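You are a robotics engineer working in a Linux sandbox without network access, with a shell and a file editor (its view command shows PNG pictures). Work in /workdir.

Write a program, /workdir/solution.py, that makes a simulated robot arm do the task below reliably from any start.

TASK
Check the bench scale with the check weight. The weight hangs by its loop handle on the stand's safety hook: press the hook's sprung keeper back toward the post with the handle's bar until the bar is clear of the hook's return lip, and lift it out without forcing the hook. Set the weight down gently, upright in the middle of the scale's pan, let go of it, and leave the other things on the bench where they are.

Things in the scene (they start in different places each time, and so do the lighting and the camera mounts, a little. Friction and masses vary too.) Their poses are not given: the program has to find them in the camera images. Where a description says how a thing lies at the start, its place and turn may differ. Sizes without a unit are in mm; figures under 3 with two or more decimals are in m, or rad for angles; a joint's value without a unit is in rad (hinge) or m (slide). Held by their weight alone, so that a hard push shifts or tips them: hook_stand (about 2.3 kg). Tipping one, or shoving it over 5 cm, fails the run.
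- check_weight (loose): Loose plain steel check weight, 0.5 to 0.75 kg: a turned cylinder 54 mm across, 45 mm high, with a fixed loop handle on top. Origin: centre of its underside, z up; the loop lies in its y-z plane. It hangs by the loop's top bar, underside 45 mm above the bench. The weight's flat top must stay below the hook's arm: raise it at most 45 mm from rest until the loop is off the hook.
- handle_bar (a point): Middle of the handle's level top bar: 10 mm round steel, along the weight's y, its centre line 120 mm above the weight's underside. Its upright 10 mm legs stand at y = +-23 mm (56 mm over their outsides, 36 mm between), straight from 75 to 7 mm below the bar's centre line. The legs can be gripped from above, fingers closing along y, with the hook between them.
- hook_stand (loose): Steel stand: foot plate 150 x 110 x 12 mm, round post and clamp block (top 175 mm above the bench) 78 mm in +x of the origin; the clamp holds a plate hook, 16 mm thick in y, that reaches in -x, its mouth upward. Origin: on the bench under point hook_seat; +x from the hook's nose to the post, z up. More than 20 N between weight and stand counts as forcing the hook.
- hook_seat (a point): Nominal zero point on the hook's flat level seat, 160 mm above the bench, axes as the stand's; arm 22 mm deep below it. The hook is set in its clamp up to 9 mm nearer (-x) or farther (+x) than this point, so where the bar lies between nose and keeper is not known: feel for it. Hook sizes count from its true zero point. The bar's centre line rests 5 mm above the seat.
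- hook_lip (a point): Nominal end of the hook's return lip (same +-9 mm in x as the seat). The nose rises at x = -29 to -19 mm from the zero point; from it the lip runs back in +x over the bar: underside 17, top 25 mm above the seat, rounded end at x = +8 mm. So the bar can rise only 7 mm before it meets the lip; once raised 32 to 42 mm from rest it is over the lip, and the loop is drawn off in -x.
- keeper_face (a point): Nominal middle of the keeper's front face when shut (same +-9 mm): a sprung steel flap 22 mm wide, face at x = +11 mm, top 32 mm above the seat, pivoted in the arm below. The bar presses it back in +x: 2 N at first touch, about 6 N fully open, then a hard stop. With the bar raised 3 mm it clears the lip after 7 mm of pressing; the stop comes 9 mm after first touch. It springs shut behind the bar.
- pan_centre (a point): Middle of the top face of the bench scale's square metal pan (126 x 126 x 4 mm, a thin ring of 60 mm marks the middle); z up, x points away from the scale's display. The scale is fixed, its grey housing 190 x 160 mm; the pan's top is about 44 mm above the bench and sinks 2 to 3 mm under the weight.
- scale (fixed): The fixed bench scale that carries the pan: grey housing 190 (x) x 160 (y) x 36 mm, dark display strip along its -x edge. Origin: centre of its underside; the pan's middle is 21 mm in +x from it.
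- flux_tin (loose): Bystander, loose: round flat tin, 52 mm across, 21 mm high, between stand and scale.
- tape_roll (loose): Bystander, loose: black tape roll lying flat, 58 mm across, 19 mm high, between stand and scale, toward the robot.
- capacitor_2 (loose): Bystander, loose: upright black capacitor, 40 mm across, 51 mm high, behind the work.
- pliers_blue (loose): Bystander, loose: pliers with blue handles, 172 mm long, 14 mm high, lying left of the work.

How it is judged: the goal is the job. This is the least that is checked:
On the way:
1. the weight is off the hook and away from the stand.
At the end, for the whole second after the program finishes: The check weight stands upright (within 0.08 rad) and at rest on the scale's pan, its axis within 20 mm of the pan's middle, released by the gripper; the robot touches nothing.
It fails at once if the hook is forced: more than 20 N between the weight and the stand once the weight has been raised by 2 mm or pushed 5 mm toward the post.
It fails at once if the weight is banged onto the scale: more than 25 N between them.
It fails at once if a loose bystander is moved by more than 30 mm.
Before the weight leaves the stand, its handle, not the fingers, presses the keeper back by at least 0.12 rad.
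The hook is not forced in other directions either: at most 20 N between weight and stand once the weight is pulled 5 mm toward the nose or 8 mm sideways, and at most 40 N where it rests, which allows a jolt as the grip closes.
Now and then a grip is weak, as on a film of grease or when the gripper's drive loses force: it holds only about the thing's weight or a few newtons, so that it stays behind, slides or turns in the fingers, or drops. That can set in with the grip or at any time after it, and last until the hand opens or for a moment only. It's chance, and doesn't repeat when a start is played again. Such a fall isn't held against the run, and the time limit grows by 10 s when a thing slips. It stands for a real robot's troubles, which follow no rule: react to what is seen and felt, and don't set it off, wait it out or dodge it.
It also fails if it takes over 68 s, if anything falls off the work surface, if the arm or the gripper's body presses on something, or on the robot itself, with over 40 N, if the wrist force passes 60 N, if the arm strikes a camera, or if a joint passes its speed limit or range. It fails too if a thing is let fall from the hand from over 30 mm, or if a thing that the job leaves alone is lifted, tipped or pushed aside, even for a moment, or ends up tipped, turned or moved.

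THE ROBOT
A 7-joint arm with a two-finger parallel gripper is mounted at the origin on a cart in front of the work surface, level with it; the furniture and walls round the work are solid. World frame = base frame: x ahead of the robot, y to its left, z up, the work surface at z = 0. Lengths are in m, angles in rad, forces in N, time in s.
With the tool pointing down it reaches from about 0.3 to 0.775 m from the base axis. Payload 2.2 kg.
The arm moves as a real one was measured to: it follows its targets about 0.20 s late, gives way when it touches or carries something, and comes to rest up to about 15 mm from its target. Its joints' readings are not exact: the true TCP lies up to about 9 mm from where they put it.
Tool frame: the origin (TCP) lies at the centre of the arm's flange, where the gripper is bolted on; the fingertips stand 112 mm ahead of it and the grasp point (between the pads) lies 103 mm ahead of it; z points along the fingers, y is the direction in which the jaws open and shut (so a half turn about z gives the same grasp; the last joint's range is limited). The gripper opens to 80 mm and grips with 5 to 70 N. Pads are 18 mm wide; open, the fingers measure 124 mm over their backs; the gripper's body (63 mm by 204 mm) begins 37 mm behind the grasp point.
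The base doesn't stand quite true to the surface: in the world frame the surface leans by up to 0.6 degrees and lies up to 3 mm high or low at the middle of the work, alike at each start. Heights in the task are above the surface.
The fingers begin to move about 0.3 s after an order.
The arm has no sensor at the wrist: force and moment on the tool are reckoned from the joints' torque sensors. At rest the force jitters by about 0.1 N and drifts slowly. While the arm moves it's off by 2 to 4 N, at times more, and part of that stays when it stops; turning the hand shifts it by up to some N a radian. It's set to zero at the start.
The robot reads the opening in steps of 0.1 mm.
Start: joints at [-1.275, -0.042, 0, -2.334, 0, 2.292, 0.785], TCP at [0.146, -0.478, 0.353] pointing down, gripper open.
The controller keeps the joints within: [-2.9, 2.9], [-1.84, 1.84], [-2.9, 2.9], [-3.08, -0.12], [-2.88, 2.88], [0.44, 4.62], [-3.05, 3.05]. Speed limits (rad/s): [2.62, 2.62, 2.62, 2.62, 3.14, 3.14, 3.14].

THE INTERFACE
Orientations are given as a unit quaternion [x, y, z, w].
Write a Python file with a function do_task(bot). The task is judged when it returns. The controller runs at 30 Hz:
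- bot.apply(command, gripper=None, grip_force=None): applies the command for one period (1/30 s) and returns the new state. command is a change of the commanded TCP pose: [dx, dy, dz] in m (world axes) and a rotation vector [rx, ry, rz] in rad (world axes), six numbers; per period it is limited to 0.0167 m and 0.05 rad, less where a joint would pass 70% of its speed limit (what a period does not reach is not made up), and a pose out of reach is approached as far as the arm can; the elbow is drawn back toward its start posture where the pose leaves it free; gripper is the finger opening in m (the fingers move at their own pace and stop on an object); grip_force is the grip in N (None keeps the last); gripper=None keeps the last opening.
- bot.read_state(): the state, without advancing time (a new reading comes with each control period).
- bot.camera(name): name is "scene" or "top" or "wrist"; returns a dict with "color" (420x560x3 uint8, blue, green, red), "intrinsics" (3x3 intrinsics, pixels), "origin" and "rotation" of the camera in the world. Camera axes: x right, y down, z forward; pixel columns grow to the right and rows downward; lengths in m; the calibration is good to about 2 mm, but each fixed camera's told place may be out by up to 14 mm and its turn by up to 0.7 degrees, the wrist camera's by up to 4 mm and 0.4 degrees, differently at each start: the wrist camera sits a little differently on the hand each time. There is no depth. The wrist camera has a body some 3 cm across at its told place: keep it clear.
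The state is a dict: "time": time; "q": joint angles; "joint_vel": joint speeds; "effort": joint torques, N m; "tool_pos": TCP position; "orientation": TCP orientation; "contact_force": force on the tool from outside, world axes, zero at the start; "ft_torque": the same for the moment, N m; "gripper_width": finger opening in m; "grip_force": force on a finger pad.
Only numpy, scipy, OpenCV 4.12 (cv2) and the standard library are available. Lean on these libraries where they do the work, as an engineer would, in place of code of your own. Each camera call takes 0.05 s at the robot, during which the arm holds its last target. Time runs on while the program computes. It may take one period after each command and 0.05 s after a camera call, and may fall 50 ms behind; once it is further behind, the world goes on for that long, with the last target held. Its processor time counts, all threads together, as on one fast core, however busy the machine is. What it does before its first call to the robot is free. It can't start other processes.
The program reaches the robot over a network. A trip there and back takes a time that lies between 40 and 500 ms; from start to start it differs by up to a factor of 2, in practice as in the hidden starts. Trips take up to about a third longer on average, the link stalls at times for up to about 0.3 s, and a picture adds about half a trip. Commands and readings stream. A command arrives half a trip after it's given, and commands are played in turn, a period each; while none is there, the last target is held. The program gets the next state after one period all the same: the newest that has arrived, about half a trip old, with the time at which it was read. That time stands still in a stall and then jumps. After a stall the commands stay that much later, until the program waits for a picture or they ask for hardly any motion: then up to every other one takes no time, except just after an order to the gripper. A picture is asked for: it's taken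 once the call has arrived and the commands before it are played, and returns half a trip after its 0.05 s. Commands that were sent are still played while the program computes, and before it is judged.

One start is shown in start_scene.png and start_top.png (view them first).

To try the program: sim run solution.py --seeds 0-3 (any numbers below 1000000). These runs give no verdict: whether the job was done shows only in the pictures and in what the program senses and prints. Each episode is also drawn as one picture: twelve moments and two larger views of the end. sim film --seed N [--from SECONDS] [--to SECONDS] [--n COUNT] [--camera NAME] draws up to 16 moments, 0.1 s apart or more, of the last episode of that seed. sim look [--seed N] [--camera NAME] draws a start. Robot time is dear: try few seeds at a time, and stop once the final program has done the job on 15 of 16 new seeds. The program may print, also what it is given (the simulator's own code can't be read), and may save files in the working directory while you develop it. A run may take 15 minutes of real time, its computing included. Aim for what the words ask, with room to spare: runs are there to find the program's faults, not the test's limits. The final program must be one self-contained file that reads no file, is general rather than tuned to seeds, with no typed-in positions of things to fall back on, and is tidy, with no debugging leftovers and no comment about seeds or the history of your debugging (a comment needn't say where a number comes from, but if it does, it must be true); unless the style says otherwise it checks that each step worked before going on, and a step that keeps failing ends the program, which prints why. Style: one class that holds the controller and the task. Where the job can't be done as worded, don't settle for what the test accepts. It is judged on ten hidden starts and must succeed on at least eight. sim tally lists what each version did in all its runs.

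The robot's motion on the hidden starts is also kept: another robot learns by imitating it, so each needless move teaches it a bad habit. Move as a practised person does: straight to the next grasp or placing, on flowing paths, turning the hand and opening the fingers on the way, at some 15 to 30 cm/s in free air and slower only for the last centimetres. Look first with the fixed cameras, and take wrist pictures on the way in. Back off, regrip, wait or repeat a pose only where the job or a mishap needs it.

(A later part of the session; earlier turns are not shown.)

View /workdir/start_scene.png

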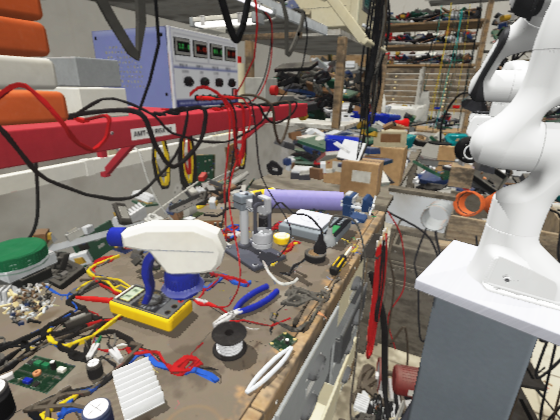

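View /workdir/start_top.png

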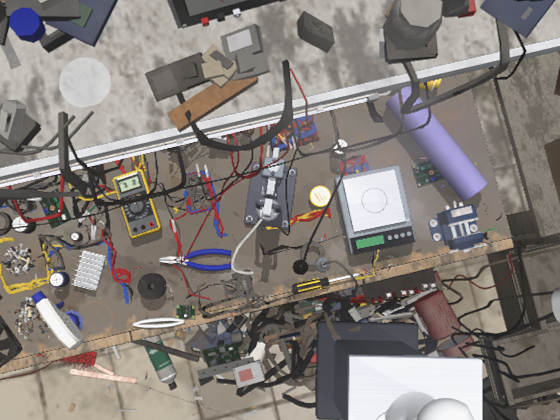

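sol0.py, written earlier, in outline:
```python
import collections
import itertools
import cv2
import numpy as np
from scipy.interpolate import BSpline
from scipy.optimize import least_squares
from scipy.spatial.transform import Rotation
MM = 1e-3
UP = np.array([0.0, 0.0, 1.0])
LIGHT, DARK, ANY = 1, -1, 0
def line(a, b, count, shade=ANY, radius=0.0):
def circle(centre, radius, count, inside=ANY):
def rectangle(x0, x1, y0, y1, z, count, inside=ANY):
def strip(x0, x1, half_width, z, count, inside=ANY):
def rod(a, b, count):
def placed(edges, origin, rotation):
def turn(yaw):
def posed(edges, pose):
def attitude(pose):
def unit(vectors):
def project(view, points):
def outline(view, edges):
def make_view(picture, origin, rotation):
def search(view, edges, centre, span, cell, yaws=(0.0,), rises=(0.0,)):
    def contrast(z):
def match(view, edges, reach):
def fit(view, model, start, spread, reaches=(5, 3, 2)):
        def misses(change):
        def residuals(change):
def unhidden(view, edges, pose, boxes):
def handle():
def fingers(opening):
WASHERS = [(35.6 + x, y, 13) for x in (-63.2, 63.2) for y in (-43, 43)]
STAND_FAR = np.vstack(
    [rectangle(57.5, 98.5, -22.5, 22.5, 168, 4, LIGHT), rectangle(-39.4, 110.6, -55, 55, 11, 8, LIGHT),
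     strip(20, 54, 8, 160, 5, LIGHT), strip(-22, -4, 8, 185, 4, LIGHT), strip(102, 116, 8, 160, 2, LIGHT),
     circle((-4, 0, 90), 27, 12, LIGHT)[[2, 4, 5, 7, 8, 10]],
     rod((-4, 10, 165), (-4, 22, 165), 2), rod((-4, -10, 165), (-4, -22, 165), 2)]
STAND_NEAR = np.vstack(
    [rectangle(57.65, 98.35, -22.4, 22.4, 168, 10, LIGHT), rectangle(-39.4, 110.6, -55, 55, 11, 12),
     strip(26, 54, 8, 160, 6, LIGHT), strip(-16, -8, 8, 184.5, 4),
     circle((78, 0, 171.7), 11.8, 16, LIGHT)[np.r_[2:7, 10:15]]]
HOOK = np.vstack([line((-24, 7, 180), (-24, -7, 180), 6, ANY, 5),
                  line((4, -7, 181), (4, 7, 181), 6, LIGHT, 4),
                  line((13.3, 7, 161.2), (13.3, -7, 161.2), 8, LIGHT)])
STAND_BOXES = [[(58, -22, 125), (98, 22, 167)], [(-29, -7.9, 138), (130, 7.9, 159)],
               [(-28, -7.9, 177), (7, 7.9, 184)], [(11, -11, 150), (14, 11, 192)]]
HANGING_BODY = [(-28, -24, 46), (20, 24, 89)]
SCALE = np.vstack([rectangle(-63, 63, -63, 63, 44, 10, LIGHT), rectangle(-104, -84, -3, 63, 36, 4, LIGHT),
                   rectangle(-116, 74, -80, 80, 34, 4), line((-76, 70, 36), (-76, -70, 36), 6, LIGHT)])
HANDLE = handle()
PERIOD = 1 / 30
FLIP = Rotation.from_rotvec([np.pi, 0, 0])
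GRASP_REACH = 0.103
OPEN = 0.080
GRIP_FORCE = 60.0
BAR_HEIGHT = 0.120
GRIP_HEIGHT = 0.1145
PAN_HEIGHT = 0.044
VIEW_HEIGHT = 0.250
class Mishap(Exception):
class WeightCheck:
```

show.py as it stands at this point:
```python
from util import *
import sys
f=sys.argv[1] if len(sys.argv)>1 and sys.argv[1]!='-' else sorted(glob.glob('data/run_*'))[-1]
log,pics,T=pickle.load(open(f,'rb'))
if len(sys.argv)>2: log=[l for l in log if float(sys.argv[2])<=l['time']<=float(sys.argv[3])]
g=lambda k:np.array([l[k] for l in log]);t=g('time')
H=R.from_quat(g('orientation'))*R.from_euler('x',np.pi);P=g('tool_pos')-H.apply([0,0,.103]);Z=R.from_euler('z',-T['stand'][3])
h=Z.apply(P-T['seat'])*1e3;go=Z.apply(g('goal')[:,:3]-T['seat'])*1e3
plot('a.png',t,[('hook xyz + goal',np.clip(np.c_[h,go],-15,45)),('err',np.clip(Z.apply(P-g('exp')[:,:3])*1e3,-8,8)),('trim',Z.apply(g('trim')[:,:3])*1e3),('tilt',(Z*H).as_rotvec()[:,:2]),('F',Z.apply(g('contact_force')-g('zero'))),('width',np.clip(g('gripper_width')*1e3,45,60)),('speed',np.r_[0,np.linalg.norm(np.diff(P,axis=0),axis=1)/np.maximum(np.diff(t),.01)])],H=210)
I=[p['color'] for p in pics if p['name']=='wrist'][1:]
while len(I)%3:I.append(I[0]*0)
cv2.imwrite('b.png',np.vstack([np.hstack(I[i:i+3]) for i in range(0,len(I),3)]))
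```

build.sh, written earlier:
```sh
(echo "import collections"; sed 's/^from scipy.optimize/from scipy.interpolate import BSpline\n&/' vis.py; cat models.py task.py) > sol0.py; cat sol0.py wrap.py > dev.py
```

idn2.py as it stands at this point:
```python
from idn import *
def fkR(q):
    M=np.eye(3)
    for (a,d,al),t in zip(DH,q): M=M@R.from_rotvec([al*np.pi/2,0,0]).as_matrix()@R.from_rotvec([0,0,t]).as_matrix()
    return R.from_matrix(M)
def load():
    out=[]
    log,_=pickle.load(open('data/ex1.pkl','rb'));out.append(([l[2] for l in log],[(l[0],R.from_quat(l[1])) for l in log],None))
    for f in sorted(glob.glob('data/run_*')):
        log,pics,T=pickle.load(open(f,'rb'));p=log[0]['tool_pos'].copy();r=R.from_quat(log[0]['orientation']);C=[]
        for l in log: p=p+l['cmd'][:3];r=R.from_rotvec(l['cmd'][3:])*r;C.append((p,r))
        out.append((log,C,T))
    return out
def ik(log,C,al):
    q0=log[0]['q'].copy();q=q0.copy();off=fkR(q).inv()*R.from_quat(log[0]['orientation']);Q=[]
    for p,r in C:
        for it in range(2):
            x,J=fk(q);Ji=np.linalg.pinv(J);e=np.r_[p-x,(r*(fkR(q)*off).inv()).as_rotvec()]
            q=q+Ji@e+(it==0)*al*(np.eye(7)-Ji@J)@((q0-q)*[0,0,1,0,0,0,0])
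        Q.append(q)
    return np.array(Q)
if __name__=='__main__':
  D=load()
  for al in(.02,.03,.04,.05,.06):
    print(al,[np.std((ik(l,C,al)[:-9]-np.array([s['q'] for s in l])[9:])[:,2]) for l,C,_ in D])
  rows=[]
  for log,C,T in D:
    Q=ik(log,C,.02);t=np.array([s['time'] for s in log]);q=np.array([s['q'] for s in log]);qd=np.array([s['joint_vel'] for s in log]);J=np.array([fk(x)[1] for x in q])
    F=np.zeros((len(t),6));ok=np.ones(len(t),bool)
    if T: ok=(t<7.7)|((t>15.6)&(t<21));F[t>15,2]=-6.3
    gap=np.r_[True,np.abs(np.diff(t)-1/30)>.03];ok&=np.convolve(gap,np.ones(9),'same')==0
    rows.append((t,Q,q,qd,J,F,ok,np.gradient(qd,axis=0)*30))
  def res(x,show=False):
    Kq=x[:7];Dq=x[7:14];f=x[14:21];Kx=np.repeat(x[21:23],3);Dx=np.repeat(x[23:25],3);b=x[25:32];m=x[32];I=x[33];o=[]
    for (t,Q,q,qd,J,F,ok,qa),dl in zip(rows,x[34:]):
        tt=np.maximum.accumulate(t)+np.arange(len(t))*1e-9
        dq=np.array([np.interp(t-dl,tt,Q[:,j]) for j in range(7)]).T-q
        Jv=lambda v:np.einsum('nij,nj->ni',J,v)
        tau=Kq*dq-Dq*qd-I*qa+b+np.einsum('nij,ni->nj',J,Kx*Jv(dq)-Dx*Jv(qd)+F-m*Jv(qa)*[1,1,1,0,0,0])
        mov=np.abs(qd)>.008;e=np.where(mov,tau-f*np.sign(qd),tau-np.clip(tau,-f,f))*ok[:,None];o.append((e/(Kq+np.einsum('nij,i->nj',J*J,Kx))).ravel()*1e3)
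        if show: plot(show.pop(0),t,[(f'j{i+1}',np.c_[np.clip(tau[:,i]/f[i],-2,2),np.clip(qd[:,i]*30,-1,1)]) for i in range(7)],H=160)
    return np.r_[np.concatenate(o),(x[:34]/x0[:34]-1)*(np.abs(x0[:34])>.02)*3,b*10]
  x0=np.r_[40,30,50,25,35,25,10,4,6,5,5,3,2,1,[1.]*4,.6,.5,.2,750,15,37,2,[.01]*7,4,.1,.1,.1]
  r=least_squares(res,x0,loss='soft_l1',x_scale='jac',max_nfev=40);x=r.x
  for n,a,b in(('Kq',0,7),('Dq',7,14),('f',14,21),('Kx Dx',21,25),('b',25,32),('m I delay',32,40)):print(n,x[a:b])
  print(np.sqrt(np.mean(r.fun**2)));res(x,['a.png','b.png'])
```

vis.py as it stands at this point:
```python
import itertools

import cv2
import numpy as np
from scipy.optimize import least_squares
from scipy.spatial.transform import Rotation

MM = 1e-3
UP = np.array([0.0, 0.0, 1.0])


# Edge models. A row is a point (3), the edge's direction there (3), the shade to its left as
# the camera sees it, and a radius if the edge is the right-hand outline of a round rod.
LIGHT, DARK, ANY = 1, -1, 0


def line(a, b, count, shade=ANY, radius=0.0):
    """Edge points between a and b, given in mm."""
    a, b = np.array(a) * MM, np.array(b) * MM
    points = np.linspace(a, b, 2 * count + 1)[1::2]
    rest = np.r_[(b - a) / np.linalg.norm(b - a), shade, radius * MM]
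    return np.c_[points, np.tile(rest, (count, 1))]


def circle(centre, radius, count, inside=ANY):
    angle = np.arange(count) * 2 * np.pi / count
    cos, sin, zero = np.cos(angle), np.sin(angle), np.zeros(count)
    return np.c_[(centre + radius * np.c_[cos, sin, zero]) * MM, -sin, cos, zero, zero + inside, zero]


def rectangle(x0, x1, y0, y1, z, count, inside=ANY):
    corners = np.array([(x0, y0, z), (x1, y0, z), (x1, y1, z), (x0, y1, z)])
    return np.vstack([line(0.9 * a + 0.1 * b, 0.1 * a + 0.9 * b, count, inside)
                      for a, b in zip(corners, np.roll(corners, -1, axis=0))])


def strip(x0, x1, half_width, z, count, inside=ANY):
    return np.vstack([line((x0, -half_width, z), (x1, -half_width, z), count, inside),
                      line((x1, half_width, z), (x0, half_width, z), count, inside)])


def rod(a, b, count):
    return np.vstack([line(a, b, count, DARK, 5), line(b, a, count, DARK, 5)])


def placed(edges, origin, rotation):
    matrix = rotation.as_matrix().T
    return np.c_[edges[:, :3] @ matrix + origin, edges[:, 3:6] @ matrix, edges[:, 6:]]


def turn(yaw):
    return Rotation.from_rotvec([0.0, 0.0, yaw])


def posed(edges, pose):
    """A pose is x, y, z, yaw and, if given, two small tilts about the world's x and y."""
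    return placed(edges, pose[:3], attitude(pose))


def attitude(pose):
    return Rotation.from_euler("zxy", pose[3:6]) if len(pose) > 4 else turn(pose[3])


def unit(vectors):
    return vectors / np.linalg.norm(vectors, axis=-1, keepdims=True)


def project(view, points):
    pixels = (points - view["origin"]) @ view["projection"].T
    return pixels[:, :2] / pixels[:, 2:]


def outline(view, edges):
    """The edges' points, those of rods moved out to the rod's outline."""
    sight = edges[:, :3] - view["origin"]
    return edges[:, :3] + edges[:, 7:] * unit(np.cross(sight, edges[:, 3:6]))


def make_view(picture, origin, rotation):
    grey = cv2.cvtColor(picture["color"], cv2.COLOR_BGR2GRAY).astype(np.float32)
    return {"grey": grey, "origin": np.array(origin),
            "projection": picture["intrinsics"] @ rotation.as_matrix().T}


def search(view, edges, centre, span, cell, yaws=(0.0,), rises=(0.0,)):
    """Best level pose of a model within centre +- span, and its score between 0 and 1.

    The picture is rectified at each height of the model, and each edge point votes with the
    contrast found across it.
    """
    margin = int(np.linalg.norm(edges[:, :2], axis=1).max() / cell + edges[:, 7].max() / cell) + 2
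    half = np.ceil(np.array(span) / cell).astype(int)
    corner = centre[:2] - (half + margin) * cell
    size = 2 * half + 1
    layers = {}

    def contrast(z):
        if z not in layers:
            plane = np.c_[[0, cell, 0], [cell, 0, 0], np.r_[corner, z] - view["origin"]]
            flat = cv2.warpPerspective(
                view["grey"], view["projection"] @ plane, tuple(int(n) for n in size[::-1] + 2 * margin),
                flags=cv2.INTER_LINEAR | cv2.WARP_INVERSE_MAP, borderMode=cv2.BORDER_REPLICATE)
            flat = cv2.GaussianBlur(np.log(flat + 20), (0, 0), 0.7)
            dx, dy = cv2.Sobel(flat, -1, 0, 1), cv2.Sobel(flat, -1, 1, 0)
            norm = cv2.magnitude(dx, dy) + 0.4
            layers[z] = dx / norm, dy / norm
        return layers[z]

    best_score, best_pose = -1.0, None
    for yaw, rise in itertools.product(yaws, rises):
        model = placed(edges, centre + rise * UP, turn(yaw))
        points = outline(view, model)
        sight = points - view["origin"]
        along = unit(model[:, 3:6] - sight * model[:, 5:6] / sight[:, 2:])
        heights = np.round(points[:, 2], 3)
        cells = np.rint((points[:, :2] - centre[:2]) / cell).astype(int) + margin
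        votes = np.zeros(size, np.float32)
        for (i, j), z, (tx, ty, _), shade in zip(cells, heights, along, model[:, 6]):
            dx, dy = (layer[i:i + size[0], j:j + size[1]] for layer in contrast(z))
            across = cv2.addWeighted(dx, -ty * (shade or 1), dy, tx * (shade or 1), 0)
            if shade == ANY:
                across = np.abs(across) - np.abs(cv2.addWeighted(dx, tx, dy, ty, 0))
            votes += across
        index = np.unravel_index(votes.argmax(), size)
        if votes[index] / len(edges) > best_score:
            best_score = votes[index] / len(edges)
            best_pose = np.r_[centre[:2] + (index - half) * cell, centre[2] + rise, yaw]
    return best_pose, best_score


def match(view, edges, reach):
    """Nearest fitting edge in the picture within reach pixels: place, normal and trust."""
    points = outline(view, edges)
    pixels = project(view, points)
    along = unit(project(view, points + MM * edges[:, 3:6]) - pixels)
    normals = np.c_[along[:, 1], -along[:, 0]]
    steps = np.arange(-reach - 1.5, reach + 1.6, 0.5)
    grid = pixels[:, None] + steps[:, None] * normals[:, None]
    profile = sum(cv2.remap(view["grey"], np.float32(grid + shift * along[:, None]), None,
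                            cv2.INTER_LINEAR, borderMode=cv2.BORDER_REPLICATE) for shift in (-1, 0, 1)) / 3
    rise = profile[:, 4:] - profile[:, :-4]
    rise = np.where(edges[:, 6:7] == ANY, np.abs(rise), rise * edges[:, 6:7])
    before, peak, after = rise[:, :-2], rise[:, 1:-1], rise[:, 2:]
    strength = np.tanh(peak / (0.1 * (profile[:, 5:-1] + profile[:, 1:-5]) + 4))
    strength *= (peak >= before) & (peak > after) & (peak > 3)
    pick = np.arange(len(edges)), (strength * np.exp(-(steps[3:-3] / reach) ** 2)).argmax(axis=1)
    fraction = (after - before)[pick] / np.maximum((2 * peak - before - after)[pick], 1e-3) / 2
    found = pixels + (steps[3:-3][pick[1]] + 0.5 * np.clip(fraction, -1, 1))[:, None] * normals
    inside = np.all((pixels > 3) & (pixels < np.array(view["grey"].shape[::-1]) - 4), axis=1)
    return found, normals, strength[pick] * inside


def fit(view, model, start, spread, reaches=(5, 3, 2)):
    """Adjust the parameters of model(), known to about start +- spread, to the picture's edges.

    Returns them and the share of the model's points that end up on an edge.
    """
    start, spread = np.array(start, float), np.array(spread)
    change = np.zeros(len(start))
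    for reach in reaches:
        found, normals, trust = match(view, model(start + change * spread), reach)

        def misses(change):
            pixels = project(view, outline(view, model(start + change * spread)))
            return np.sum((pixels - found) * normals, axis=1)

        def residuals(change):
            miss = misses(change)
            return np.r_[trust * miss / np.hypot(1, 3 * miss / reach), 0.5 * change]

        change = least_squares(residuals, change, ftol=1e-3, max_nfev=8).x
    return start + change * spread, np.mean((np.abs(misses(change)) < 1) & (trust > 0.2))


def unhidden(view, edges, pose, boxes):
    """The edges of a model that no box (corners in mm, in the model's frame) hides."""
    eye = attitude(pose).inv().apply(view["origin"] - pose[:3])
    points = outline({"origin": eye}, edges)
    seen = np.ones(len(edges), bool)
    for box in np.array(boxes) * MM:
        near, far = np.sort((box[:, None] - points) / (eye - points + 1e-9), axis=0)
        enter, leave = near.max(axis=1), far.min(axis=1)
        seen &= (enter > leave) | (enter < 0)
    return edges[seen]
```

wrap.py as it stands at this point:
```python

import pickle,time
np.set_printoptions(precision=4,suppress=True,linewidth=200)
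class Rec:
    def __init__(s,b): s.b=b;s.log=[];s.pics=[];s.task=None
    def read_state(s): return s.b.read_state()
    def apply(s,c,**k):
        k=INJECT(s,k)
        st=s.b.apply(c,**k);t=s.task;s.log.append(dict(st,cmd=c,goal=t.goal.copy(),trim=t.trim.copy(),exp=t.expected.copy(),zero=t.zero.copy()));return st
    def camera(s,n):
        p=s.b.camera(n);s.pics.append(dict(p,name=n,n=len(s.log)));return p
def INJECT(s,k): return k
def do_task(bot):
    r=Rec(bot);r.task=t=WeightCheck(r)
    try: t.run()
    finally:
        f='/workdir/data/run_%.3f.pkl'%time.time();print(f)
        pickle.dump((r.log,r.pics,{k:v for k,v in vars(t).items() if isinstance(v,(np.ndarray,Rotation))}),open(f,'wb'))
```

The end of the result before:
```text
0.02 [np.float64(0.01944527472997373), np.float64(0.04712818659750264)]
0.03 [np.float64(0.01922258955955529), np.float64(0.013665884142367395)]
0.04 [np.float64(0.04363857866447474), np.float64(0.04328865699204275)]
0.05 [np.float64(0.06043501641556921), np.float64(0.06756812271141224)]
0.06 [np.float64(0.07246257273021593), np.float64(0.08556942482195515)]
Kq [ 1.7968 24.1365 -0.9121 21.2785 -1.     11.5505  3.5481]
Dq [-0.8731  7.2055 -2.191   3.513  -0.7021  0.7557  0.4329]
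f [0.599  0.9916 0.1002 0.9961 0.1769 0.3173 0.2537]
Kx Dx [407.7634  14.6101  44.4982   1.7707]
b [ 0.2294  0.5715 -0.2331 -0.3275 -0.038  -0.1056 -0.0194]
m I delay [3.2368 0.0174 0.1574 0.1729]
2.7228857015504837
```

```bash
cd /workdir; cat > idn3.py <<'E'
from idn2 import *
def advance(x,q,v,s,qd,J,F,dt):
    Kq=x[:,:7];Dq=x[:,7:14];f=x[:,14:21];Kx=np.repeat(x[:,21:23],3,1);Dx=np.repeat(x[:,23:25],3,1);b=x[:,25:32];E=np.eye(7)
    Q=lambda d:np.einsum('ij,bi,ik->bjk',J,d,J)
    K=Kq[:,:,None]*E+Q(Kx);D=Dq[:,:,None]*E+Q(Dx);M=Q(x[:,32:33]*[1,1,1,.002,.002,.002])+x[:,33,None,None]*np.diag([3,3,3,2,.6,.6,.6])
    A=M/dt+D+K*dt;r=np.einsum('bij,bj->bi',M,v)/dt+np.einsum('bij,bj->bi',K,qd-q)+J.T@F+b
    v=v.copy();w=.0015
    for it in range(6):
        for j in range(7):
            u=r[:,j]-(A[:,j]*v).sum(1)+A[:,j,j]*v[:,j];a=A[:,j,j]
            v[:,j]=np.where(abs(u)>f[:,j]+a*w*.1,(u-np.sign(u)*f[:,j])/a,u/(a+f[:,j]/(w*.1)))
    return q+v*dt,v
if __name__=='__main__':
  rows=[]
  for log,C,T in load():
    Q=ik(log,C,.028);t=np.array([s['time'] for s in log]);q=np.array([s['q'] for s in log]);J=np.array([fk(x)[1] for x in q])
    J[:,:3]+=np.cross(J[:,3:],[0,0,-.103],axisa=1,axisc=1)*0
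    F=np.zeros((len(t),6));ok=np.ones(len(t))
    if T:
        k=(t>8.2);F[k,:3]=np.array([s['contact_force']-s['zero'] for s in log])[k];F[t>15.4,:2]=0;F[(t>15.4)&(t<21.3),2]=-6.3;F[t>22.7]=0;F[:,3:]=np.cross([0,0,-.103],F[:,:3]);ok[(t>7.7)&(t<15.5)]=.5;ok[t>21.3]=0
    gap=np.r_[True,np.abs(np.diff(t)-1/30)>.03];ok*=np.convolve(gap,np.ones(7),'same')==0
    sp=np.linalg.norm(np.einsum('nij,nj->ni',J,np.array([s['joint_vel'] for s in log]))[:,:3],axis=1);ok/=1+sp/.1
    tt=np.maximum.accumulate(t)+np.arange(len(t))*1e-9
    # command clock: one period each, with the picture gaps placed where the commands paused
    rows.append((tt,Q,q,J,F,ok))
  x0=np.r_[40,30,50,25,35,25,10,4,6,5,5,3,2,1,[1.]*4,.7,.6,.3,400,15,37,2,[0]*7,4,.1,.1,.1]
  sc=np.r_[x0[:25]*.3,[.3]*7,2,.05,.03,.03]
  def res(X):
    o=[]
    for n,(t,Q,q,J,F,ok) in enumerate(rows):
        y=np.tile(q[0],(len(X),1));v=y*0;E=[]
        for i in range(1,len(t)):
            dt=t[i]-t[i-1]
            if dt>1e-3:
              ns=int(np.ceil(dt/.035))
              for k in range(ns):
                tq=t[i-1]+dt*(k+1)/ns-X[:,34+n];qd=np.array([np.interp(tq,t,Q[:,j]) for j in range(7)]).T
                y,v=advance(X,y,v,0,qd,J[i],F[i],dt/ns)
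            E.append((y-q[i])@J[i].T*[1,1,1,.2,.2,.2]*ok[i]*1e3)
        o.append(np.array(E).transpose(1,0,2).reshape(len(X),-1))
    return np.c_[np.hstack(o),(X-x0)/sc*3]
  def jac(z):
    r=res(x0+sc*(z+np.r_[np.zeros((1,len(z))),np.eye(len(z))*.03]));return (r[1:]-r[0]).T/.03
  print(np.std(res(x0[None])))
  r=least_squares(lambda z:res((x0+sc*z)[None])[0],x0*0,jac,loss='soft_l1',max_nfev=25);x=x0+sc*r.x
  for n,a,b in(('Kq',0,7),('Dq',7,14),('f',14,21),('Kx Dx',21,25),('b',25,32),('m I delay',32,40)):print(n,x[a:b])
  print(np.std(r.fun));np.save('arm.npy',x)
  e=r.fun[:-len(x)].reshape(-1,6);plot('a.png',np.arange(len(e))/30,[('p',e[:,:3]),('r',e[:,3:])])
E
time python3 idn3.py
```

View /workdir/a.png

```text
1.8716597380927864
Kq [43.9306 18.259  67.9952 29.9096 26.4599 23.4601  9.6622]
Dq [3.997  5.4056 5.8772 6.2628 2.7825 1.9304 1.061 ]
f [1.179  1.0622 0.7852 1.012  0.9238 0.6383 0.4382]
Kx Dx [444.048   18.6533  42.744    2.4668]
b [-0.1712  0.7594  0.0295 -0.5571 -0.1552 -0.13   -0.0455]
m I delay [5.2112 0.1641 0.1546 0.1712]
0.4001102553716519

real	0m28.685s
user	0m33.118s
sys	0m0.064s
```

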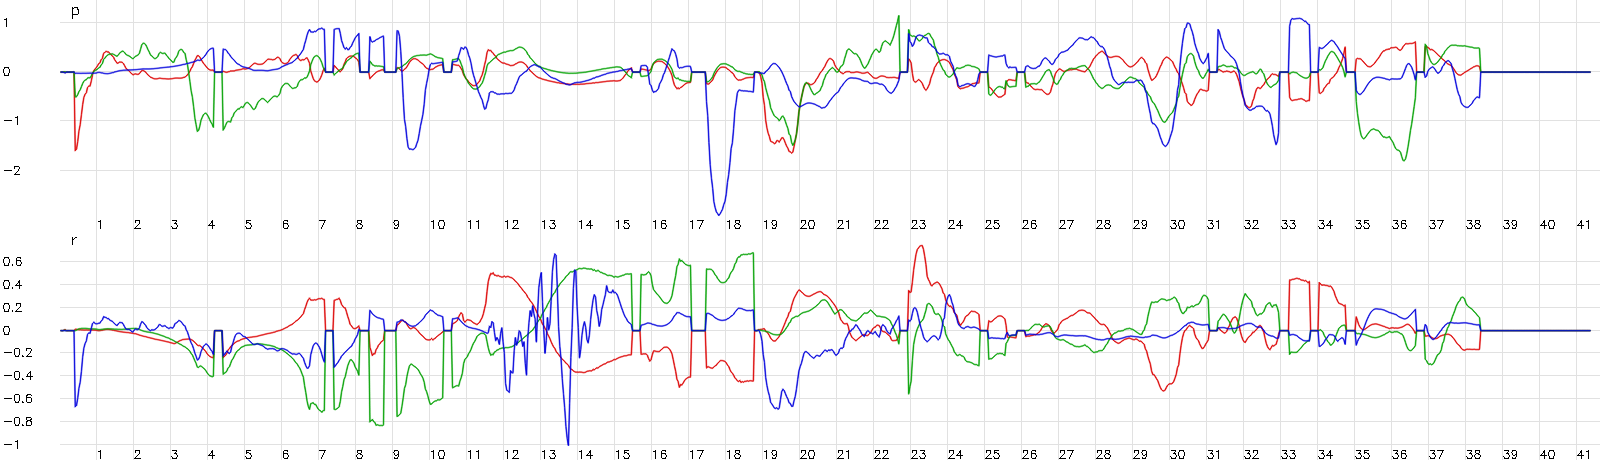

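```bash
cd /workdir; cat >> models.py <<'E'
WEIGHT = np.vstack([HANDLE, rod((0, -8, 120), (0, 8, 120), 4)])

# The arm: link lengths (a, d, quarter turns of twist), and how its servos yield, fitted to
# recorded motion.
LINKS = [(0, 0.333, 0), (0, 0, -1), (0, 0.316, 1), (0.0825, 0, 1), (-0.0825, 0.384, -1), (0, 0, 1),
         (0.088, 0, 1)]
JOINT_STIFFNESS = np.diag([44.0, 18.3, 68.0, 30.0, 26.5, 23.5, 9.7])
JOINT_DAMPING = np.diag([4.0, 5.4, 5.9, 6.3, 2.8, 1.9, 1.1])
TOOL_STIFFNESS = np.diag([444.0] * 3 + [18.7] * 3)
TOOL_DAMPING = np.diag([42.7] * 3 + [2.5] * 3)
FRICTION = np.array([1.18, 1.06, 0.79, 1.01, 0.92, 0.64, 0.44])
SAG = np.array([-0.17, 0.76, 0.03, -0.56, -0.16, -0.13, -0.05])
MOVING_MASS = 6.0
ELBOW_RETURN = 0.84  # 1/s


def jacobian(joints, flange):
    origin, frame, columns = np.zeros(3), np.eye(3), []
    for (a, d, twist), angle in zip(LINKS, joints):
        origin = origin + a * frame[:, 0]
        frame = frame @ Rotation.from_euler("XZ", [twist * np.pi / 2, angle]).as_matrix()
        origin = origin + d * frame[:, 2]
        columns.append(np.r_[np.cross(frame[:, 2], flange - origin), frame[:, 2]])
    return np.array(columns).T
E
cat > task.py <<'E'


PERIOD = 1 / 30
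FLIP = Rotation.from_rotvec([np.pi, 0, 0])  # the hand frame is the tool frame with z up
GRASP_REACH = 0.103
OPEN = 0.080
GRIP_FORCE = 60.0
HEFT = 6.1  # N, the middle of the weight's range

# Heights above the weight's underside. The grip is low enough to reach the straight legs and
# high enough for the gripper's body to clear the keeper.
BAR_HEIGHT = 0.120
GRIP_HEIGHT = 0.1145
# Heights above the bench.
SEAT_HEIGHT = 0.160
PAN_HEIGHT = 0.044
CARRY_HEIGHT = 0.075  # of the weight's underside
VIEW_HEIGHT = 0.250  # of the grasp point
# The bar's centre line in the hook's frame.
KEEPER_X, CLEAR_X, OFF_HOOK_X = 0.006, 0.014, -0.075
REST_Z, PRESS_Z, LIP_Z, OVER_Z = 0.005, 0.009, 0.021, 0.042

ATTEMPTS = 4


class WeightCheck:
    """Takes the check weight off its safety hook and stands it on the scale.

    Goals are x, y, z of the grasp point and the yaw of the hand, which always points down.
    A step that fails raises RuntimeError.
    """

    def __init__(self, bot):
        self.bot = bot
        self.forces = collections.deque(maxlen=4)
        self.sense(bot.read_state())
        self.goal = np.r_[self.point, self.hand.as_euler("zxy")[0]]
        self.smooth = collections.deque([self.goal] * 6, maxlen=6)  # the oldest is due by now
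        self.sent = self.state["tool_pos"], self.hand
        self.trim = np.zeros(6)
        self.drag = np.zeros(7)  # the share of each joint's friction being made up for
        self.load = np.zeros(3)  # the force on the hand being made up for
        self.zero = np.zeros(3)
        self.holding = False
        self.bar_offset = None  # from the grasp point to the bar while it is on the hook
        self.last_held = None
        self.stand = self.seat = self.scale = self.mount = self.mount_error = None

    # Control

    def sense(self, state):
        self.state = state
        self.hand = Rotation.from_quat(state["orientation"]) * FLIP
        self.point = state["tool_pos"] - self.hand.apply(GRASP_REACH * UP)
        self.forces.append(state["contact_force"])

    def force(self):
        return np.mean(self.forces, axis=0) - self.zero

    def expected_load(self):
        """The weight's pull and, in the hook's mouth, the keeper's push."""
        if not self.holding:
            return np.zeros(3)
        push = 0.0
        if self.bar_offset is not None:
            x, _, z = self.to_hook(self.smooth[-1][:3]) + self.bar_offset
            push = (np.interp(x, [KEEPER_X - MM, KEEPER_X, CLEAR_X], [0, 2, 5.5])
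                    * np.interp(z, [PRESS_Z, LIP_Z, LIP_Z + 0.010], [1, 0.7, 0]))
        return turn(self.stand[3]).apply([-push, 0, -HEFT])

    def lead(self, twist, acceleration):
        """How far the target must lead the hand to overcome friction, inertia and load."""
        jac = jacobian(self.state["q"], self.state["tool_pos"])
        inverse = np.linalg.pinv(jac)
        rates = inverse @ twist - ELBOW_RETURN * self.state["q"][2] * (np.eye(7) - inverse @ jac)[2]
        self.drag += np.clip(np.tanh(rates / 0.005) - self.drag, -0.4, 0.4) * 0.7
        self.load += 0.25 * (self.expected_load() - self.load)
        wrench = np.r_[MOVING_MASS * acceleration - self.load, np.cross(GRASP_REACH * UP, self.load)]
        torque = (JOINT_DAMPING @ rates + 0.9 * FRICTION * self.drag - SAG
                  + jac.T @ (TOOL_DAMPING @ jac @ rates + wrench))
        return jac @ np.linalg.solve(JOINT_STIFFNESS + jac.T @ TOOL_STIFFNESS @ jac, torque)

    def step(self, goal, gain=1.8, **grip):
        """One control period toward goal; gain 0 leaves the arm free to yield to a contact."""
        self.goal = np.array(goal)
        self.smooth.append(self.smooth[-1] + 0.25 * (self.goal - self.smooth[-1]))
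        due, now = self.smooth[0], self.smooth[-1]
        rates = np.diff(self.smooth, axis=0) / PERIOD
        miss = np.r_[np.clip(due[:3] + GRASP_REACH * UP - self.state["tool_pos"], -0.005, 0.005),
                     np.clip((turn(due[3]) * self.hand.inv()).as_rotvec(), -0.02, 0.02)]
        # At speed the miss is mostly the link's uneven delay, and is not worth correcting.
        correction = gain * miss / (1 + (np.linalg.norm(rates[:, :3], axis=1).max() / 0.06) ** 2)
        self.trim += correction * PERIOD
        twist = np.r_[rates[-1, :3], 0, 0, rates[-1, 3]] + correction
        offset = self.trim + self.lead(twist, (rates[-1, :3] - rates[-3, :3]) / (2 * PERIOD))
        flange = now[:3] + GRASP_REACH * UP + offset[:3]
        hand = Rotation.from_rotvec(offset[3:]) * turn(now[3])
        move = capped(flange - self.sent[0], 0.016)
        swing = capped((hand * self.sent[1].inv()).as_rotvec(), 0.04)
        self.sent = self.sent[0] + move, Rotation.from_rotvec(swing) * self.sent[1]
        self.sense(self.bot.apply(np.r_[move, swing], **grip))
        if self.holding:
            if self.state["gripper_width"] < 0.045:
                self.holding = False
                raise RuntimeError("the weight slipped out of the fingers")
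            self.last_held = self.point

    def travel(self, points, yaw=None, speed=0.28, accel=0.6, ends=(0.0, 0.01), until=None, **options):
        """Follow a curve that rounds the corners at points; True if until() stopped it."""
        points = np.vstack([self.goal[:3], points])
        degree = min(2, len(points) - 1)
        knots = np.r_[[0] * degree, np.linspace(0, 1, len(points) - degree + 1), [1] * degree]
        curve = BSpline(knots, points, degree)(np.linspace(0, 1, 200))
        lengths = np.r_[0, np.cumsum(np.linalg.norm(np.diff(curve, axis=0), axis=1))]
        total, done, pace = lengths[-1], 0.0, ends[0]
        first = self.goal[3]
        swing = 0.0 if yaw is None else yaw - first
        speed = min(speed, total / max(abs(swing), 1e-6))  # turn at 1 rad/s at most
        while done < total:
            pace = min(speed, pace + accel * PERIOD, np.sqrt(ends[1] ** 2 + 1.5 * accel * (total - done)))
            done = min(total, done + pace * PERIOD)
            point = [np.interp(done, lengths, axis) for axis in curve.T]
            self.step(np.r_[point, first + swing * done / total], **options)
            if until and until():
                return True
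        return False

    def hold(self, seconds, until=None, **options):
        for _ in range(round(seconds / PERIOD)):
            self.step(self.goal, **options)
            if until and until():
                return True
        return False

    def to_hook(self, point):
        return turn(-self.stand[3]).apply(point - self.seat)

    def from_hook(self, point):
        return self.seat + turn(self.stand[3]).apply(point)

    # Looking

    def wrist_view(self):
        self.hold(0.2)
        picture = self.bot.camera("wrist")
        self.smooth.extend([self.smooth[-1]] * 6)
        rotation = Rotation.from_quat(picture["rotation"])
        hand = rotation * self.mount.inv()
        return make_view(picture, picture["origin"] - hand.apply(self.mount_error), rotation)

    def survey(self):
        """Find scale and stand roughly, from above."""
        picture = self.bot.camera("top")
        view = make_view(picture, picture["origin"], Rotation.from_quat(picture["rotation"]))
        # The steel stand is bluish and the bench brown, so it shows best in blue less red.
        blue, _, red = np.float32(cv2.split(picture["color"]))
        bluish = dict(view, grey=np.clip((blue - 0.7 * red) / 0.3, 0, 255))
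        self.scale = find_on_bench(view, SCALE, 0.004, "scale")
        self.stand = find_on_bench(bluish, STAND_FAR, 0.0025, "stand")

    def calibrate(self):
        """Find how the wrist camera really sits, from where it sees the finger pads."""
        picture = self.bot.camera("wrist")
        self.mount = self.hand.inv() * Rotation.from_quat(picture["rotation"])
        view = make_view(picture, self.hand.inv().apply(picture["origin"] - self.point), self.mount)
        pads = fingers(self.state["gripper_width"])
        pose, _ = search(view, pads, np.zeros(3), (0.009, 0.009), 0.0007, rises=np.arange(-6, 7, 2) * MM)
        pose, share = fit(view, lambda p: posed(pads, p), pose, [0.003, 0.003, 0.003, 0.007], (4, 2))
        if share < 0.6:
            raise RuntimeError("the wrist camera does not see the fingers")
        self.mount_error = pose[:3]

    def locate_hook(self, view):
        rough, boxes = self.stand, STAND_BOXES + [HANGING_BODY]
        pose, _ = search(view, unhidden(view, STAND_NEAR, rough, boxes), rough[:3], (0.045, 0.045), MM,
                         rough[3] + np.arange(-3, 4) * 0.04, np.arange(-2, 3) * 0.006)
        edges = unhidden(view, STAND_NEAR, pose, boxes)
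        pose, share = fit(view, lambda p: posed(edges, p), np.r_[pose, 0, 0],
                          [0.005, 0.005, 0.005, 0.04, 0.012, 0.012])
        print('DBG stand', pose, share)
        if share < 0.4:
            raise RuntimeError("the wrist camera does not see the stand")
        if self.seat is None:
            self.scale[:3] += pose[:3] - rough[:3]  # the top camera's error is much the same for both
        # Keep a level frame that is exact at the height of the seat.
        self.stand = np.r_[pose[:3] + SEAT_HEIGHT * (attitude(pose).apply(UP) - UP), pose[3]]
        pose, _ = search(view, HOOK, self.stand[:3], (0.011, 0.001), 0.0005, self.stand[3:])
        pose, share = fit(view, lambda p: posed(HOOK, p), pose, [0.003, 0.0003, 0.0002, 0.003], (3, 2))
        self.seat = pose[:3] + SEAT_HEIGHT * UP
        print('DBG hook', -self.to_hook(self.stand[:3]), share)

    def find_hanging(self, view):
        """The weight's pose if it hangs on the hook: on the seat or, after a slip, higher up."""
        rest = np.array([-0.004, 0, SEAT_HEIGHT + REST_Z - BAR_HEIGHT])
        edges = unhidden(view, placed(HANDLE, rest, turn(0)), self.stand, STAND_BOXES)
        edges = placed(edges, -rest, turn(0))
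        untouched = self.last_held is None
        span, rises = ((0.014, 0.010), [0]) if untouched else ((0.04, 0.02), np.arange(0, 26, 5) * MM)
        pose, _ = search(view, edges, self.stand[:3] + turn(self.stand[3]).apply(rest), span, 0.0008,
                         self.stand[3] + np.arange(-4, 5) * 0.06, rises)
        pose, share = fit(view, lambda p: posed(edges, p), pose,
                          [0.003, 0.003, 0.0003 if untouched else 0.003, 0.05], (3, 2))
        print('DBG hanging', self.to_hook(pose[:3] + BAR_HEIGHT * UP), pose[3] - self.stand[3], share)
        return pose if share > 0.4 else None

    def find_standing(self, view, span, yaws, heights):
        """The weight's pose if it stands upright near the place where it was last held."""
        near = np.r_[self.last_held[:2], self.stand[2]]
        pose, _ = search(view, WEIGHT, near, (span, span), 0.0015, self.goal[3] + yaws, heights)
        pose, share = fit(view, lambda p: posed(WEIGHT, p), np.r_[pose, 0, 0],
                          [0.005, 0.005, 0.005, 0.06, 0.03, 0.03])
        print('DBG standing', pose, share)
        return pose if share > 0.55 else None

    def locate_pan(self, view):
        pose, _ = search(view, SCALE, self.scale[:3], (0.025, 0.025), 0.0015,
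                         self.scale[3] + np.arange(-2, 3) * 0.03, np.arange(-2, 3) * 0.005)
        pose, share = fit(view, lambda p: posed(SCALE, p), pose, [0.005, 0.005, 0.005, 0.04])
        print('DBG pan', pose, pose - self.scale, share)
        if share > 0.3:
            self.scale = pose
        return share > 0.3

    def on_pan(self, weight):
        height = weight[2] - self.scale[2] - PAN_HEIGHT
        print('DBG on pan', weight[:3] - self.scale[:3])
        return np.linalg.norm(weight[:2] - self.scale[:2]) < 0.012 and abs(height) < 0.012

    # The steps of the job

    def approach(self):
        above = self.stand[:3] + VIEW_HEIGHT * UP
        middle = (above + self.goal[:3]) / 2
        middle[:2] = unit(middle[:2]) * max(np.linalg.norm(middle[:2]), 0.5)  # round the robot's base
        self.travel([middle, above], self.stand[3], speed=0.3)

    def grip(self, weight, yaw):
        grasp = weight[:3] + attitude(weight).apply(GRIP_HEIGHT * UP)
        self.zero = self.zero + self.force()
        lined_up = np.r_[grasp[:2], max(self.goal[2] - 0.02, grasp[2] + 0.04)]
        if abs(yaw - self.goal[3]) > 0.3:
            self.travel([lined_up], yaw)
            self.zero = self.zero + self.force()
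        if self.travel([lined_up, grasp + 0.02 * UP, grasp], yaw, speed=0.15, accel=0.3,
                       until=lambda: self.force()[2] > 10):
            raise RuntimeError("the hand met something on its way down to the handle")
        if not self.hold(2.5, lambda: np.linalg.norm(self.point - grasp) < 0.002):
            if np.linalg.norm(self.point - grasp) > 0.004:
                raise RuntimeError("the hand did not reach the handle")
        self.hold(0.25, gripper=0.0, grip_force=GRIP_FORCE)
        self.zero = self.zero + self.force()
        self.hold(1.5, lambda: self.state["gripper_width"] < 0.058, gain=0)
        self.hold(0.1, gain=0)
        print('DBG grip', self.point - grasp, self.state["gripper_width"], self.state["grip_force"], self.force())
        self.last_held = self.point
        if not 0.050 < self.state["gripper_width"] < 0.060:
            raise RuntimeError("the fingers did not close on the handle's legs")
        self.holding = True

    def bar(self):
        return self.to_hook(self.point) + self.bar_offset

    def move_bar(self, points, **options):
        return self.travel([self.from_hook(point - self.bar_offset) for point in points], **options)

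    def press_keeper(self, x, y):
        """Take the weight up and press the keeper back; returns how far the bar was sent.

        The stand slides at little more than the keeper's force, so the press ends when the
        bar is clear of the lip, without seeking the hard stop.
        """
        felt = []

        def resisted():
            push = -turn(-self.stand[3]).apply(self.force())[0]
            if push > 2.5 and not felt:
                felt.append(self.bar()[0])
            return push > 9

        stopped = self.move_bar([(x, y, PRESS_Z), (max(x, KEEPER_X), y, PRESS_Z), (CLEAR_X, y, PRESS_Z)],
                                speed=0.018, until=resisted)
        x = CLEAR_X

        def clear():
            return resisted() or (felt and self.bar()[0] > max(CLEAR_X - 0.002, felt[0] + 0.003))

        if not stopped and not self.hold(0.7, clear):
            if not self.move_bar([(CLEAR_X + 0.012, y, PRESS_Z)], speed=0.008, until=clear):
                raise RuntimeError("the keeper was not felt")
            x = self.bar()[0] + MM
        print('DBG pressed', self.bar(), felt, stopped, self.force())
        return x

    def unhook(self, weight):
        bar = self.to_hook(weight[:3] + BAR_HEIGHT * UP)
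        self.bar_offset = bar - self.to_hook(self.point)
        x, y, z = bar
        if x < CLEAR_X and z < LIP_Z:
            x = self.press_keeper(x, y)

        def caught():
            return self.force()[2] < -HEFT - 7

        for _ in range(3):
            if not (self.move_bar([(x, y, OVER_Z)], speed=0.04, accel=0.15, until=caught)
                    or self.hold(1.5, lambda: caught() or self.bar()[2] > OVER_Z - 0.005) and caught()):
                break
            x += 0.003  # still under the lip: ease off and press a little farther
            self.move_bar([(x - 0.003, y, PRESS_Z), (x, y, PRESS_Z)], speed=0.05, gain=0)
            self.hold(0.4)
        print('DBG lifted', self.bar(), self.force())
        if self.bar()[2] < OVER_Z - 0.006:
            raise RuntimeError("the bar did not get past the lip")

    def carry(self):
        """Draw the loop off the hook, or lift the weight from where it stands, and go to the pan."""
        height = self.scale[2] + CARRY_HEIGHT + GRIP_HEIGHT
        if self.bar_offset is None:
            way = [np.r_[self.goal[:2], height + 0.005]] * 2
        else:
            x, y, z = self.to_hook(self.goal[:3])
            aside = 0.07 * np.sign(self.to_hook(self.scale[:3])[1])
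            way = [self.from_hook(point) for point in [(-0.03, y, z), (OFF_HOOK_X, y, z), (OFF_HOOK_X, aside, z)]]
        self.zero[:2] += self.force()[:2] * (self.bar_offset is None)
        if self.travel(way + [np.r_[self.scale[:2], height]], self.stand[3], speed=0.2, accel=0.4,
                       until=lambda: self.snagged()):
            self.goal[:3] = self.point
            raise RuntimeError("the weight caught on something")
        self.bar_offset = None

    def snagged(self):
        return np.linalg.norm(self.force() + HEFT * UP) > 12

    def set_down(self):
        if not (self.locate_pan(self.wrist_view()) or self.locate_pan(self.wrist_view())):
            print("The pan is not clear in the wrist picture; going by the view from above.")
        self.hold(0.1)
        hanging = self.force()[2]
        down = self.scale[:3] + (PAN_HEIGHT + GRIP_HEIGHT) * UP

        def borne():
            return self.force()[2] > hanging + 3.5

        self.travel([down + 0.022 * UP, down + 0.012 * UP], speed=0.08, accel=0.3, ends=(0, 0.02))
        if not self.travel([down - 0.025 * UP], speed=0.02, ends=(0.02, 0.02), until=borne, gain=0.5):
            raise RuntimeError("the pan was not felt under the weight")
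        print('DBG down', self.point - down, hanging, self.force())
        self.goal[2] = self.point[2] - 0.002
        self.release()

    def release(self):
        self.holding, self.bar_offset = False, None
        if not self.hold(1.5, lambda: self.state["gripper_width"] > OPEN - 0.005, gain=0, gripper=OPEN):
            raise RuntimeError("the fingers did not open")

    def back_off(self):
        """Let go after a mishap and rise to where the weight can be seen."""
        self.goal[:3] = self.point
        self.release()
        if self.last_held is None:
            place = self.stand[:2] + 0.01 * np.random.standard_normal(2)
        else:
            place = self.last_held[:2]
        height = self.stand[2] + VIEW_HEIGHT
        self.travel([np.r_[self.goal[:2], max(self.goal[2], height - 0.02)], np.r_[place, height]], speed=0.2)

    def free_yaw(self, weight):
        """The hand's yaw for gripping a standing weight with body and camera clear of the stand."""
        stand = posed(rectangle(-60, 150, -30, 30, 0, 12), self.stand)[:, :3]
        nearest = (weight[3] - self.goal[3] + np.pi / 2) % np.pi - np.pi / 2 + self.goal[3]
        for yaw in (nearest, nearest + np.pi):
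            x, y, _ = turn(-yaw).apply(stand - weight[:3]).T
            body, camera = (abs(x) < 0.035) & (abs(y) < 0.105), (x > 0) & (x < 0.1) & (abs(y) < 0.035)
            if not np.any(body) and abs(self.state["q"][6] - (yaw - self.goal[3])) < 2.9:
                return yaw
        raise RuntimeError("the weight stands too close to the stand to be gripped")

    def attempt(self):
        view = self.wrist_view()
        weight = None
        if self.last_held is None or np.linalg.norm(self.to_hook(self.last_held)[:2]) < 0.05:
            self.locate_hook(view)
            weight = self.find_hanging(view)
        if weight is not None:
            self.grip(weight, self.stand[3])
            self.unhook(weight)
        else:
            if self.last_held is not None:
                weight = self.find_standing(view, 0.09, np.arange(-15, 16) * 0.1,
                                            np.array([0, 0.012, 0.022, 0.034, 0.042]))
            if weight is None:
                raise RuntimeError("the weight is not seen hanging or standing upright")
            if self.on_pan(weight):
                return
            self.grip(weight, self.free_yaw(weight))
        self.carry()
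        self.set_down()
        self.travel([self.goal[:3] + 0.06 * UP], speed=0.15, gain=0)
        view = self.wrist_view()
        self.locate_pan(view)
        weight = self.find_standing(view, 0.025, np.arange(-3, 4) * 0.08, [self.scale[2] - self.stand[2] + 0.042])
        if weight is None or not self.on_pan(weight):
            raise RuntimeError("the weight is not seen standing in the middle of the pan")

    def run(self):
        try:
            self.survey()
            self.calibrate()
            self.approach()
            for left in reversed(range(ATTEMPTS)):
                try:
                    self.attempt()
                    print("Done: the weight stands in the middle of the pan.")
                    return
                except RuntimeError as mishap:
                    aloft = self.holding and (self.bar_offset is None or self.bar()[2] > LIP_Z)
                    if aloft or not left:
                        raise
                    print(f"At {self.state['time']:.1f} s {mishap}; trying again.")
                    self.back_off()
        except RuntimeError as reason:
            print(f"Stopped: {reason}.")


def do_task(bot):
    WeightCheck(bot).run()
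E
cat >> vis.py <<'E'


def find_on_bench(view, edges, cell, name):
    """The pose of a thing that faces the robot, anywhere on the reachable part of the bench."""
    pose, score = search(view, edges, REACH_MIDDLE, REACH_SPAN, cell, np.arange(-0.6, 0.61, 0.06))
    if score < 0.3:
        raise RuntimeError(f"the top camera does not see the {name}")
    return fit(view, lambda p: posed(edges, p), pose, [0.005, 0.005, 0.001, 0.05], (2, 1.5))[0]
E
python3 - <<'E'
s=open('vis.py').read()
s=s.replace("UP = np.array([0.0, 0.0, 1.0])\n","UP = np.array([0.0, 0.0, 1.0])\nREACH_MIDDLE, REACH_SPAN = np.array([0.5, 0.25, 0.0]), (0.28, 0.5)\n")
s=s.replace("def project(","def capped(vector, length):\n    return vector * length / max(np.linalg.norm(vector), length)\n\n\ndef project(")
open('vis.py','w').write(s)
E
cat > fake.py <<'E'
from idn3 import *
import sol0,sys,collections
from sol0 import turn,UP
src=open('wrap.py').read().split('def do_task')[0];exec(src)
class Fake:
    def __init__(s,seed):
        g=s.g=np.random.default_rng(seed);s.x=np.load('arm.npy')[None].copy();s.x[0,14:21]*=g.uniform(.8,1.2,7);s.x[0,25:32]*=g.uniform(.5,1.5)
        s.q=np.array([[-1.275,-.042,0,-2.334,0,2.292,.785]]);s.v=s.q*0;s.qd=s.q[0].copy();s.off=fkR(s.qd).inv()*R.from_quat([.8036,-.5951,.0005,.0003])
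        s.p=fk(s.qd)[0];s.r=fkR(s.qd)*s.off;s.t=0;s.w=.08;s.want=.08;s.orders=[];s.buf=collections.deque([s.qd.copy()]*int(g.integers(4,7)))
        s.stand=np.r_[g.uniform(.35,.58),g.choice([.12,.42]),0,g.uniform(-.3,.3)];s.scale=np.r_[.53,.52-s.stand[1],0,0];s.h=g.uniform(-.009,.009);s.m=g.uniform(4.9,7.4);s.mu=g.uniform(5.5,9);s.slid=0
        s.Z=turn(s.stand[3]);s.bar=s.stand[:3]+s.Z.apply([-.004,0,.165]);s.rel=None;s.F=np.zeros(3);s.peak=0;s.pan=0
    def read_state(s):
        q=s.q[0];return dict(time=s.t,q=q.copy(),joint_vel=s.v[0],tool_pos=fk(q)[0],orientation=(fkR(q)*s.off).as_quat(),contact_force=s.F+s.g.normal(0,.4,3)-np.clip(fk(q)[1][:3]@s.v[0]*200,-1,1),gripper_width=s.w,grip_force=0)
    def apply(s,c,gripper=None,grip_force=None):
        s.p=s.p+c[:3];s.r=R.from_rotvec(c[3:])*s.r
        for it in range(2):
            x,J=fk(s.qd);Ji=np.linalg.pinv(J);s.qd=s.qd+Ji@np.r_[s.p-x,(s.r*(fkR(s.qd)*s.off).inv()).as_rotvec()]-(it==0)*.028*(np.eye(7)-Ji@J)[2]*s.qd[2]
        if gripper is not None:s.orders.append((s.t+.45,gripper))
        while s.orders and s.orders[0][0]<s.t:s.want=s.orders.pop(0)[1]
        s.w=float(np.clip(np.clip(s.want,s.w-.012,s.w+.012),.0546,.08));s.buf.append(s.qd.copy());qd=s.buf.popleft()
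        for k in range(4):
            x,J=fk(s.q[0]);r=(fkR(s.q[0])).apply([0,0,.103]);G=x+r;F=np.zeros(3)
            if s.w<.055:
                if s.rel is None:s.rel=s.bar-G
                s.bar=G+s.rel;b=s.Z.inv().apply(s.bar-s.stand[:3])-[s.h+s.slid,0,.16];f=np.zeros(3);K=8000
                if abs(b[1])<.03 and b[0]>-.034:
                    f[2]+=max(0,s.m+K*(.005-b[2]))
                    if b[2]<.034 and b[0]>.006:
                        u=(b[0]-.006)*.02/(.012+b[2]);n=min(2,K*u)+4*u/.009;f[0]-=n*.02/(.012+b[2])+K*max(0,u-.009)
                    d=b[[0,2]]-[min(b[0],.004),.021];n=np.linalg.norm(d)
                    if n<.009:f[[0,2]]+=K*(.009-n)*d/n
                    if -f[0]>s.mu:s.slid+=(-f[0]-s.mu)/K
                    if b[2]>.007 or b[0]>.001:s.peak=max(s.peak,np.linalg.norm(f))
                F=s.Z.apply(f)-[0,0,s.m]
                if np.linalg.norm(s.bar[:2]-s.scale[:2])<.06:n=2500*max(0,.164-s.bar[2]);F[2]+=n;s.pan=max(s.pan,n)
            s.F=F;s.q,s.v=advance(s.x,s.q,s.v,0,qd,J,np.r_[F,np.cross(r,F)],1/120)
        s.t+=1/30;return s.read_state()
class T(sol0.WeightCheck):
    def survey(s):s.stand=B.stand+np.r_[B.g.uniform(-.02,.02,2),0,.02];s.scale=B.scale+[.006,.004,0,0]
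    def calibrate(s):pass
    def wrist_view(s):
        s.hold(.2)
        for i in range(8):B.apply(np.zeros(6))
        s.smooth.extend([s.smooth[-1]]*6)
    def locate_hook(s,v):s.stand=B.stand.copy();s.seat=B.stand[:3]+B.Z.apply([B.h,0,.16])
    def find_hanging(s,v):return np.r_[B.bar-[0,0,.12],B.stand[3]]
    def find_standing(s,*a):return np.r_[B.bar-[0,0,.12],B.stand[3]]
    def locate_pan(s,v):s.scale=B.scale.copy();return True
for seed in eval(sys.argv[1]):
    B=Fake(seed);r=Rec(B);r.task=t=T(r);t.run();print('==',seed,'t %.1f peak %.1f pan %.1f slid %.1f'%(B.t,B.peak,B.pan,B.slid*1e3))
pickle.dump((r.log,[dict(name='wrist',color=np.zeros((9,9,3),np.uint8))]*2,{k:v for k,v in vars(t).items() if isinstance(v,np.ndarray)}),open('fake.pkl','wb'))
E
sh build.sh; python3 fake.py 'range(5)' && python3 show.py fake.pkl
```

View /workdir/a.png

```text
Traceback (most recent call last):
  File "/workdir/fake.py", line 50, in <module>
    B=Fake(seed);r=Rec(B);r.task=t=T(r);t.run();print('==',seed,'t %.1f peak %.1f pan %.1f slid %.1f'%(B.t,B.peak,B.pan,B.slid*1e3))
                                        ~~~~~^^
  File "/workdir/sol0.py", line 679, in run
    self.approach()
    ~~~~~~~~~~~~~^^
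  File "/workdir/sol0.py", line 505, in approach
    self.travel([middle, above], self.stand[3], speed=0.3)
    ~~~~~~~~~~~^^^^^^^^^^^^^^^^^^^^^^^^^^^^^^^^^^^^^^^^^^^
  File "/workdir/sol0.py", line 393, in travel
    self.step(np.r_[point, first + swing * done / total], **options)
    ~~~~~~~~~^^^^^^^^^^^^^^^^^^^^^^^^^^^^^^^^^^^^^^^^^^^^^^^^^^^^^^^
  File "/workdir/sol0.py", line 371, in step
    self.sense(self.bot.apply(np.r_[move, swing], **grip))
               ~~~~~~~~~~~~~~^^^^^^^^^^^^^^^^^^^^^^^^^^^^
  File "<string>", line 9, in apply
AttributeError: 'T' object has no attribute 'expected'
```

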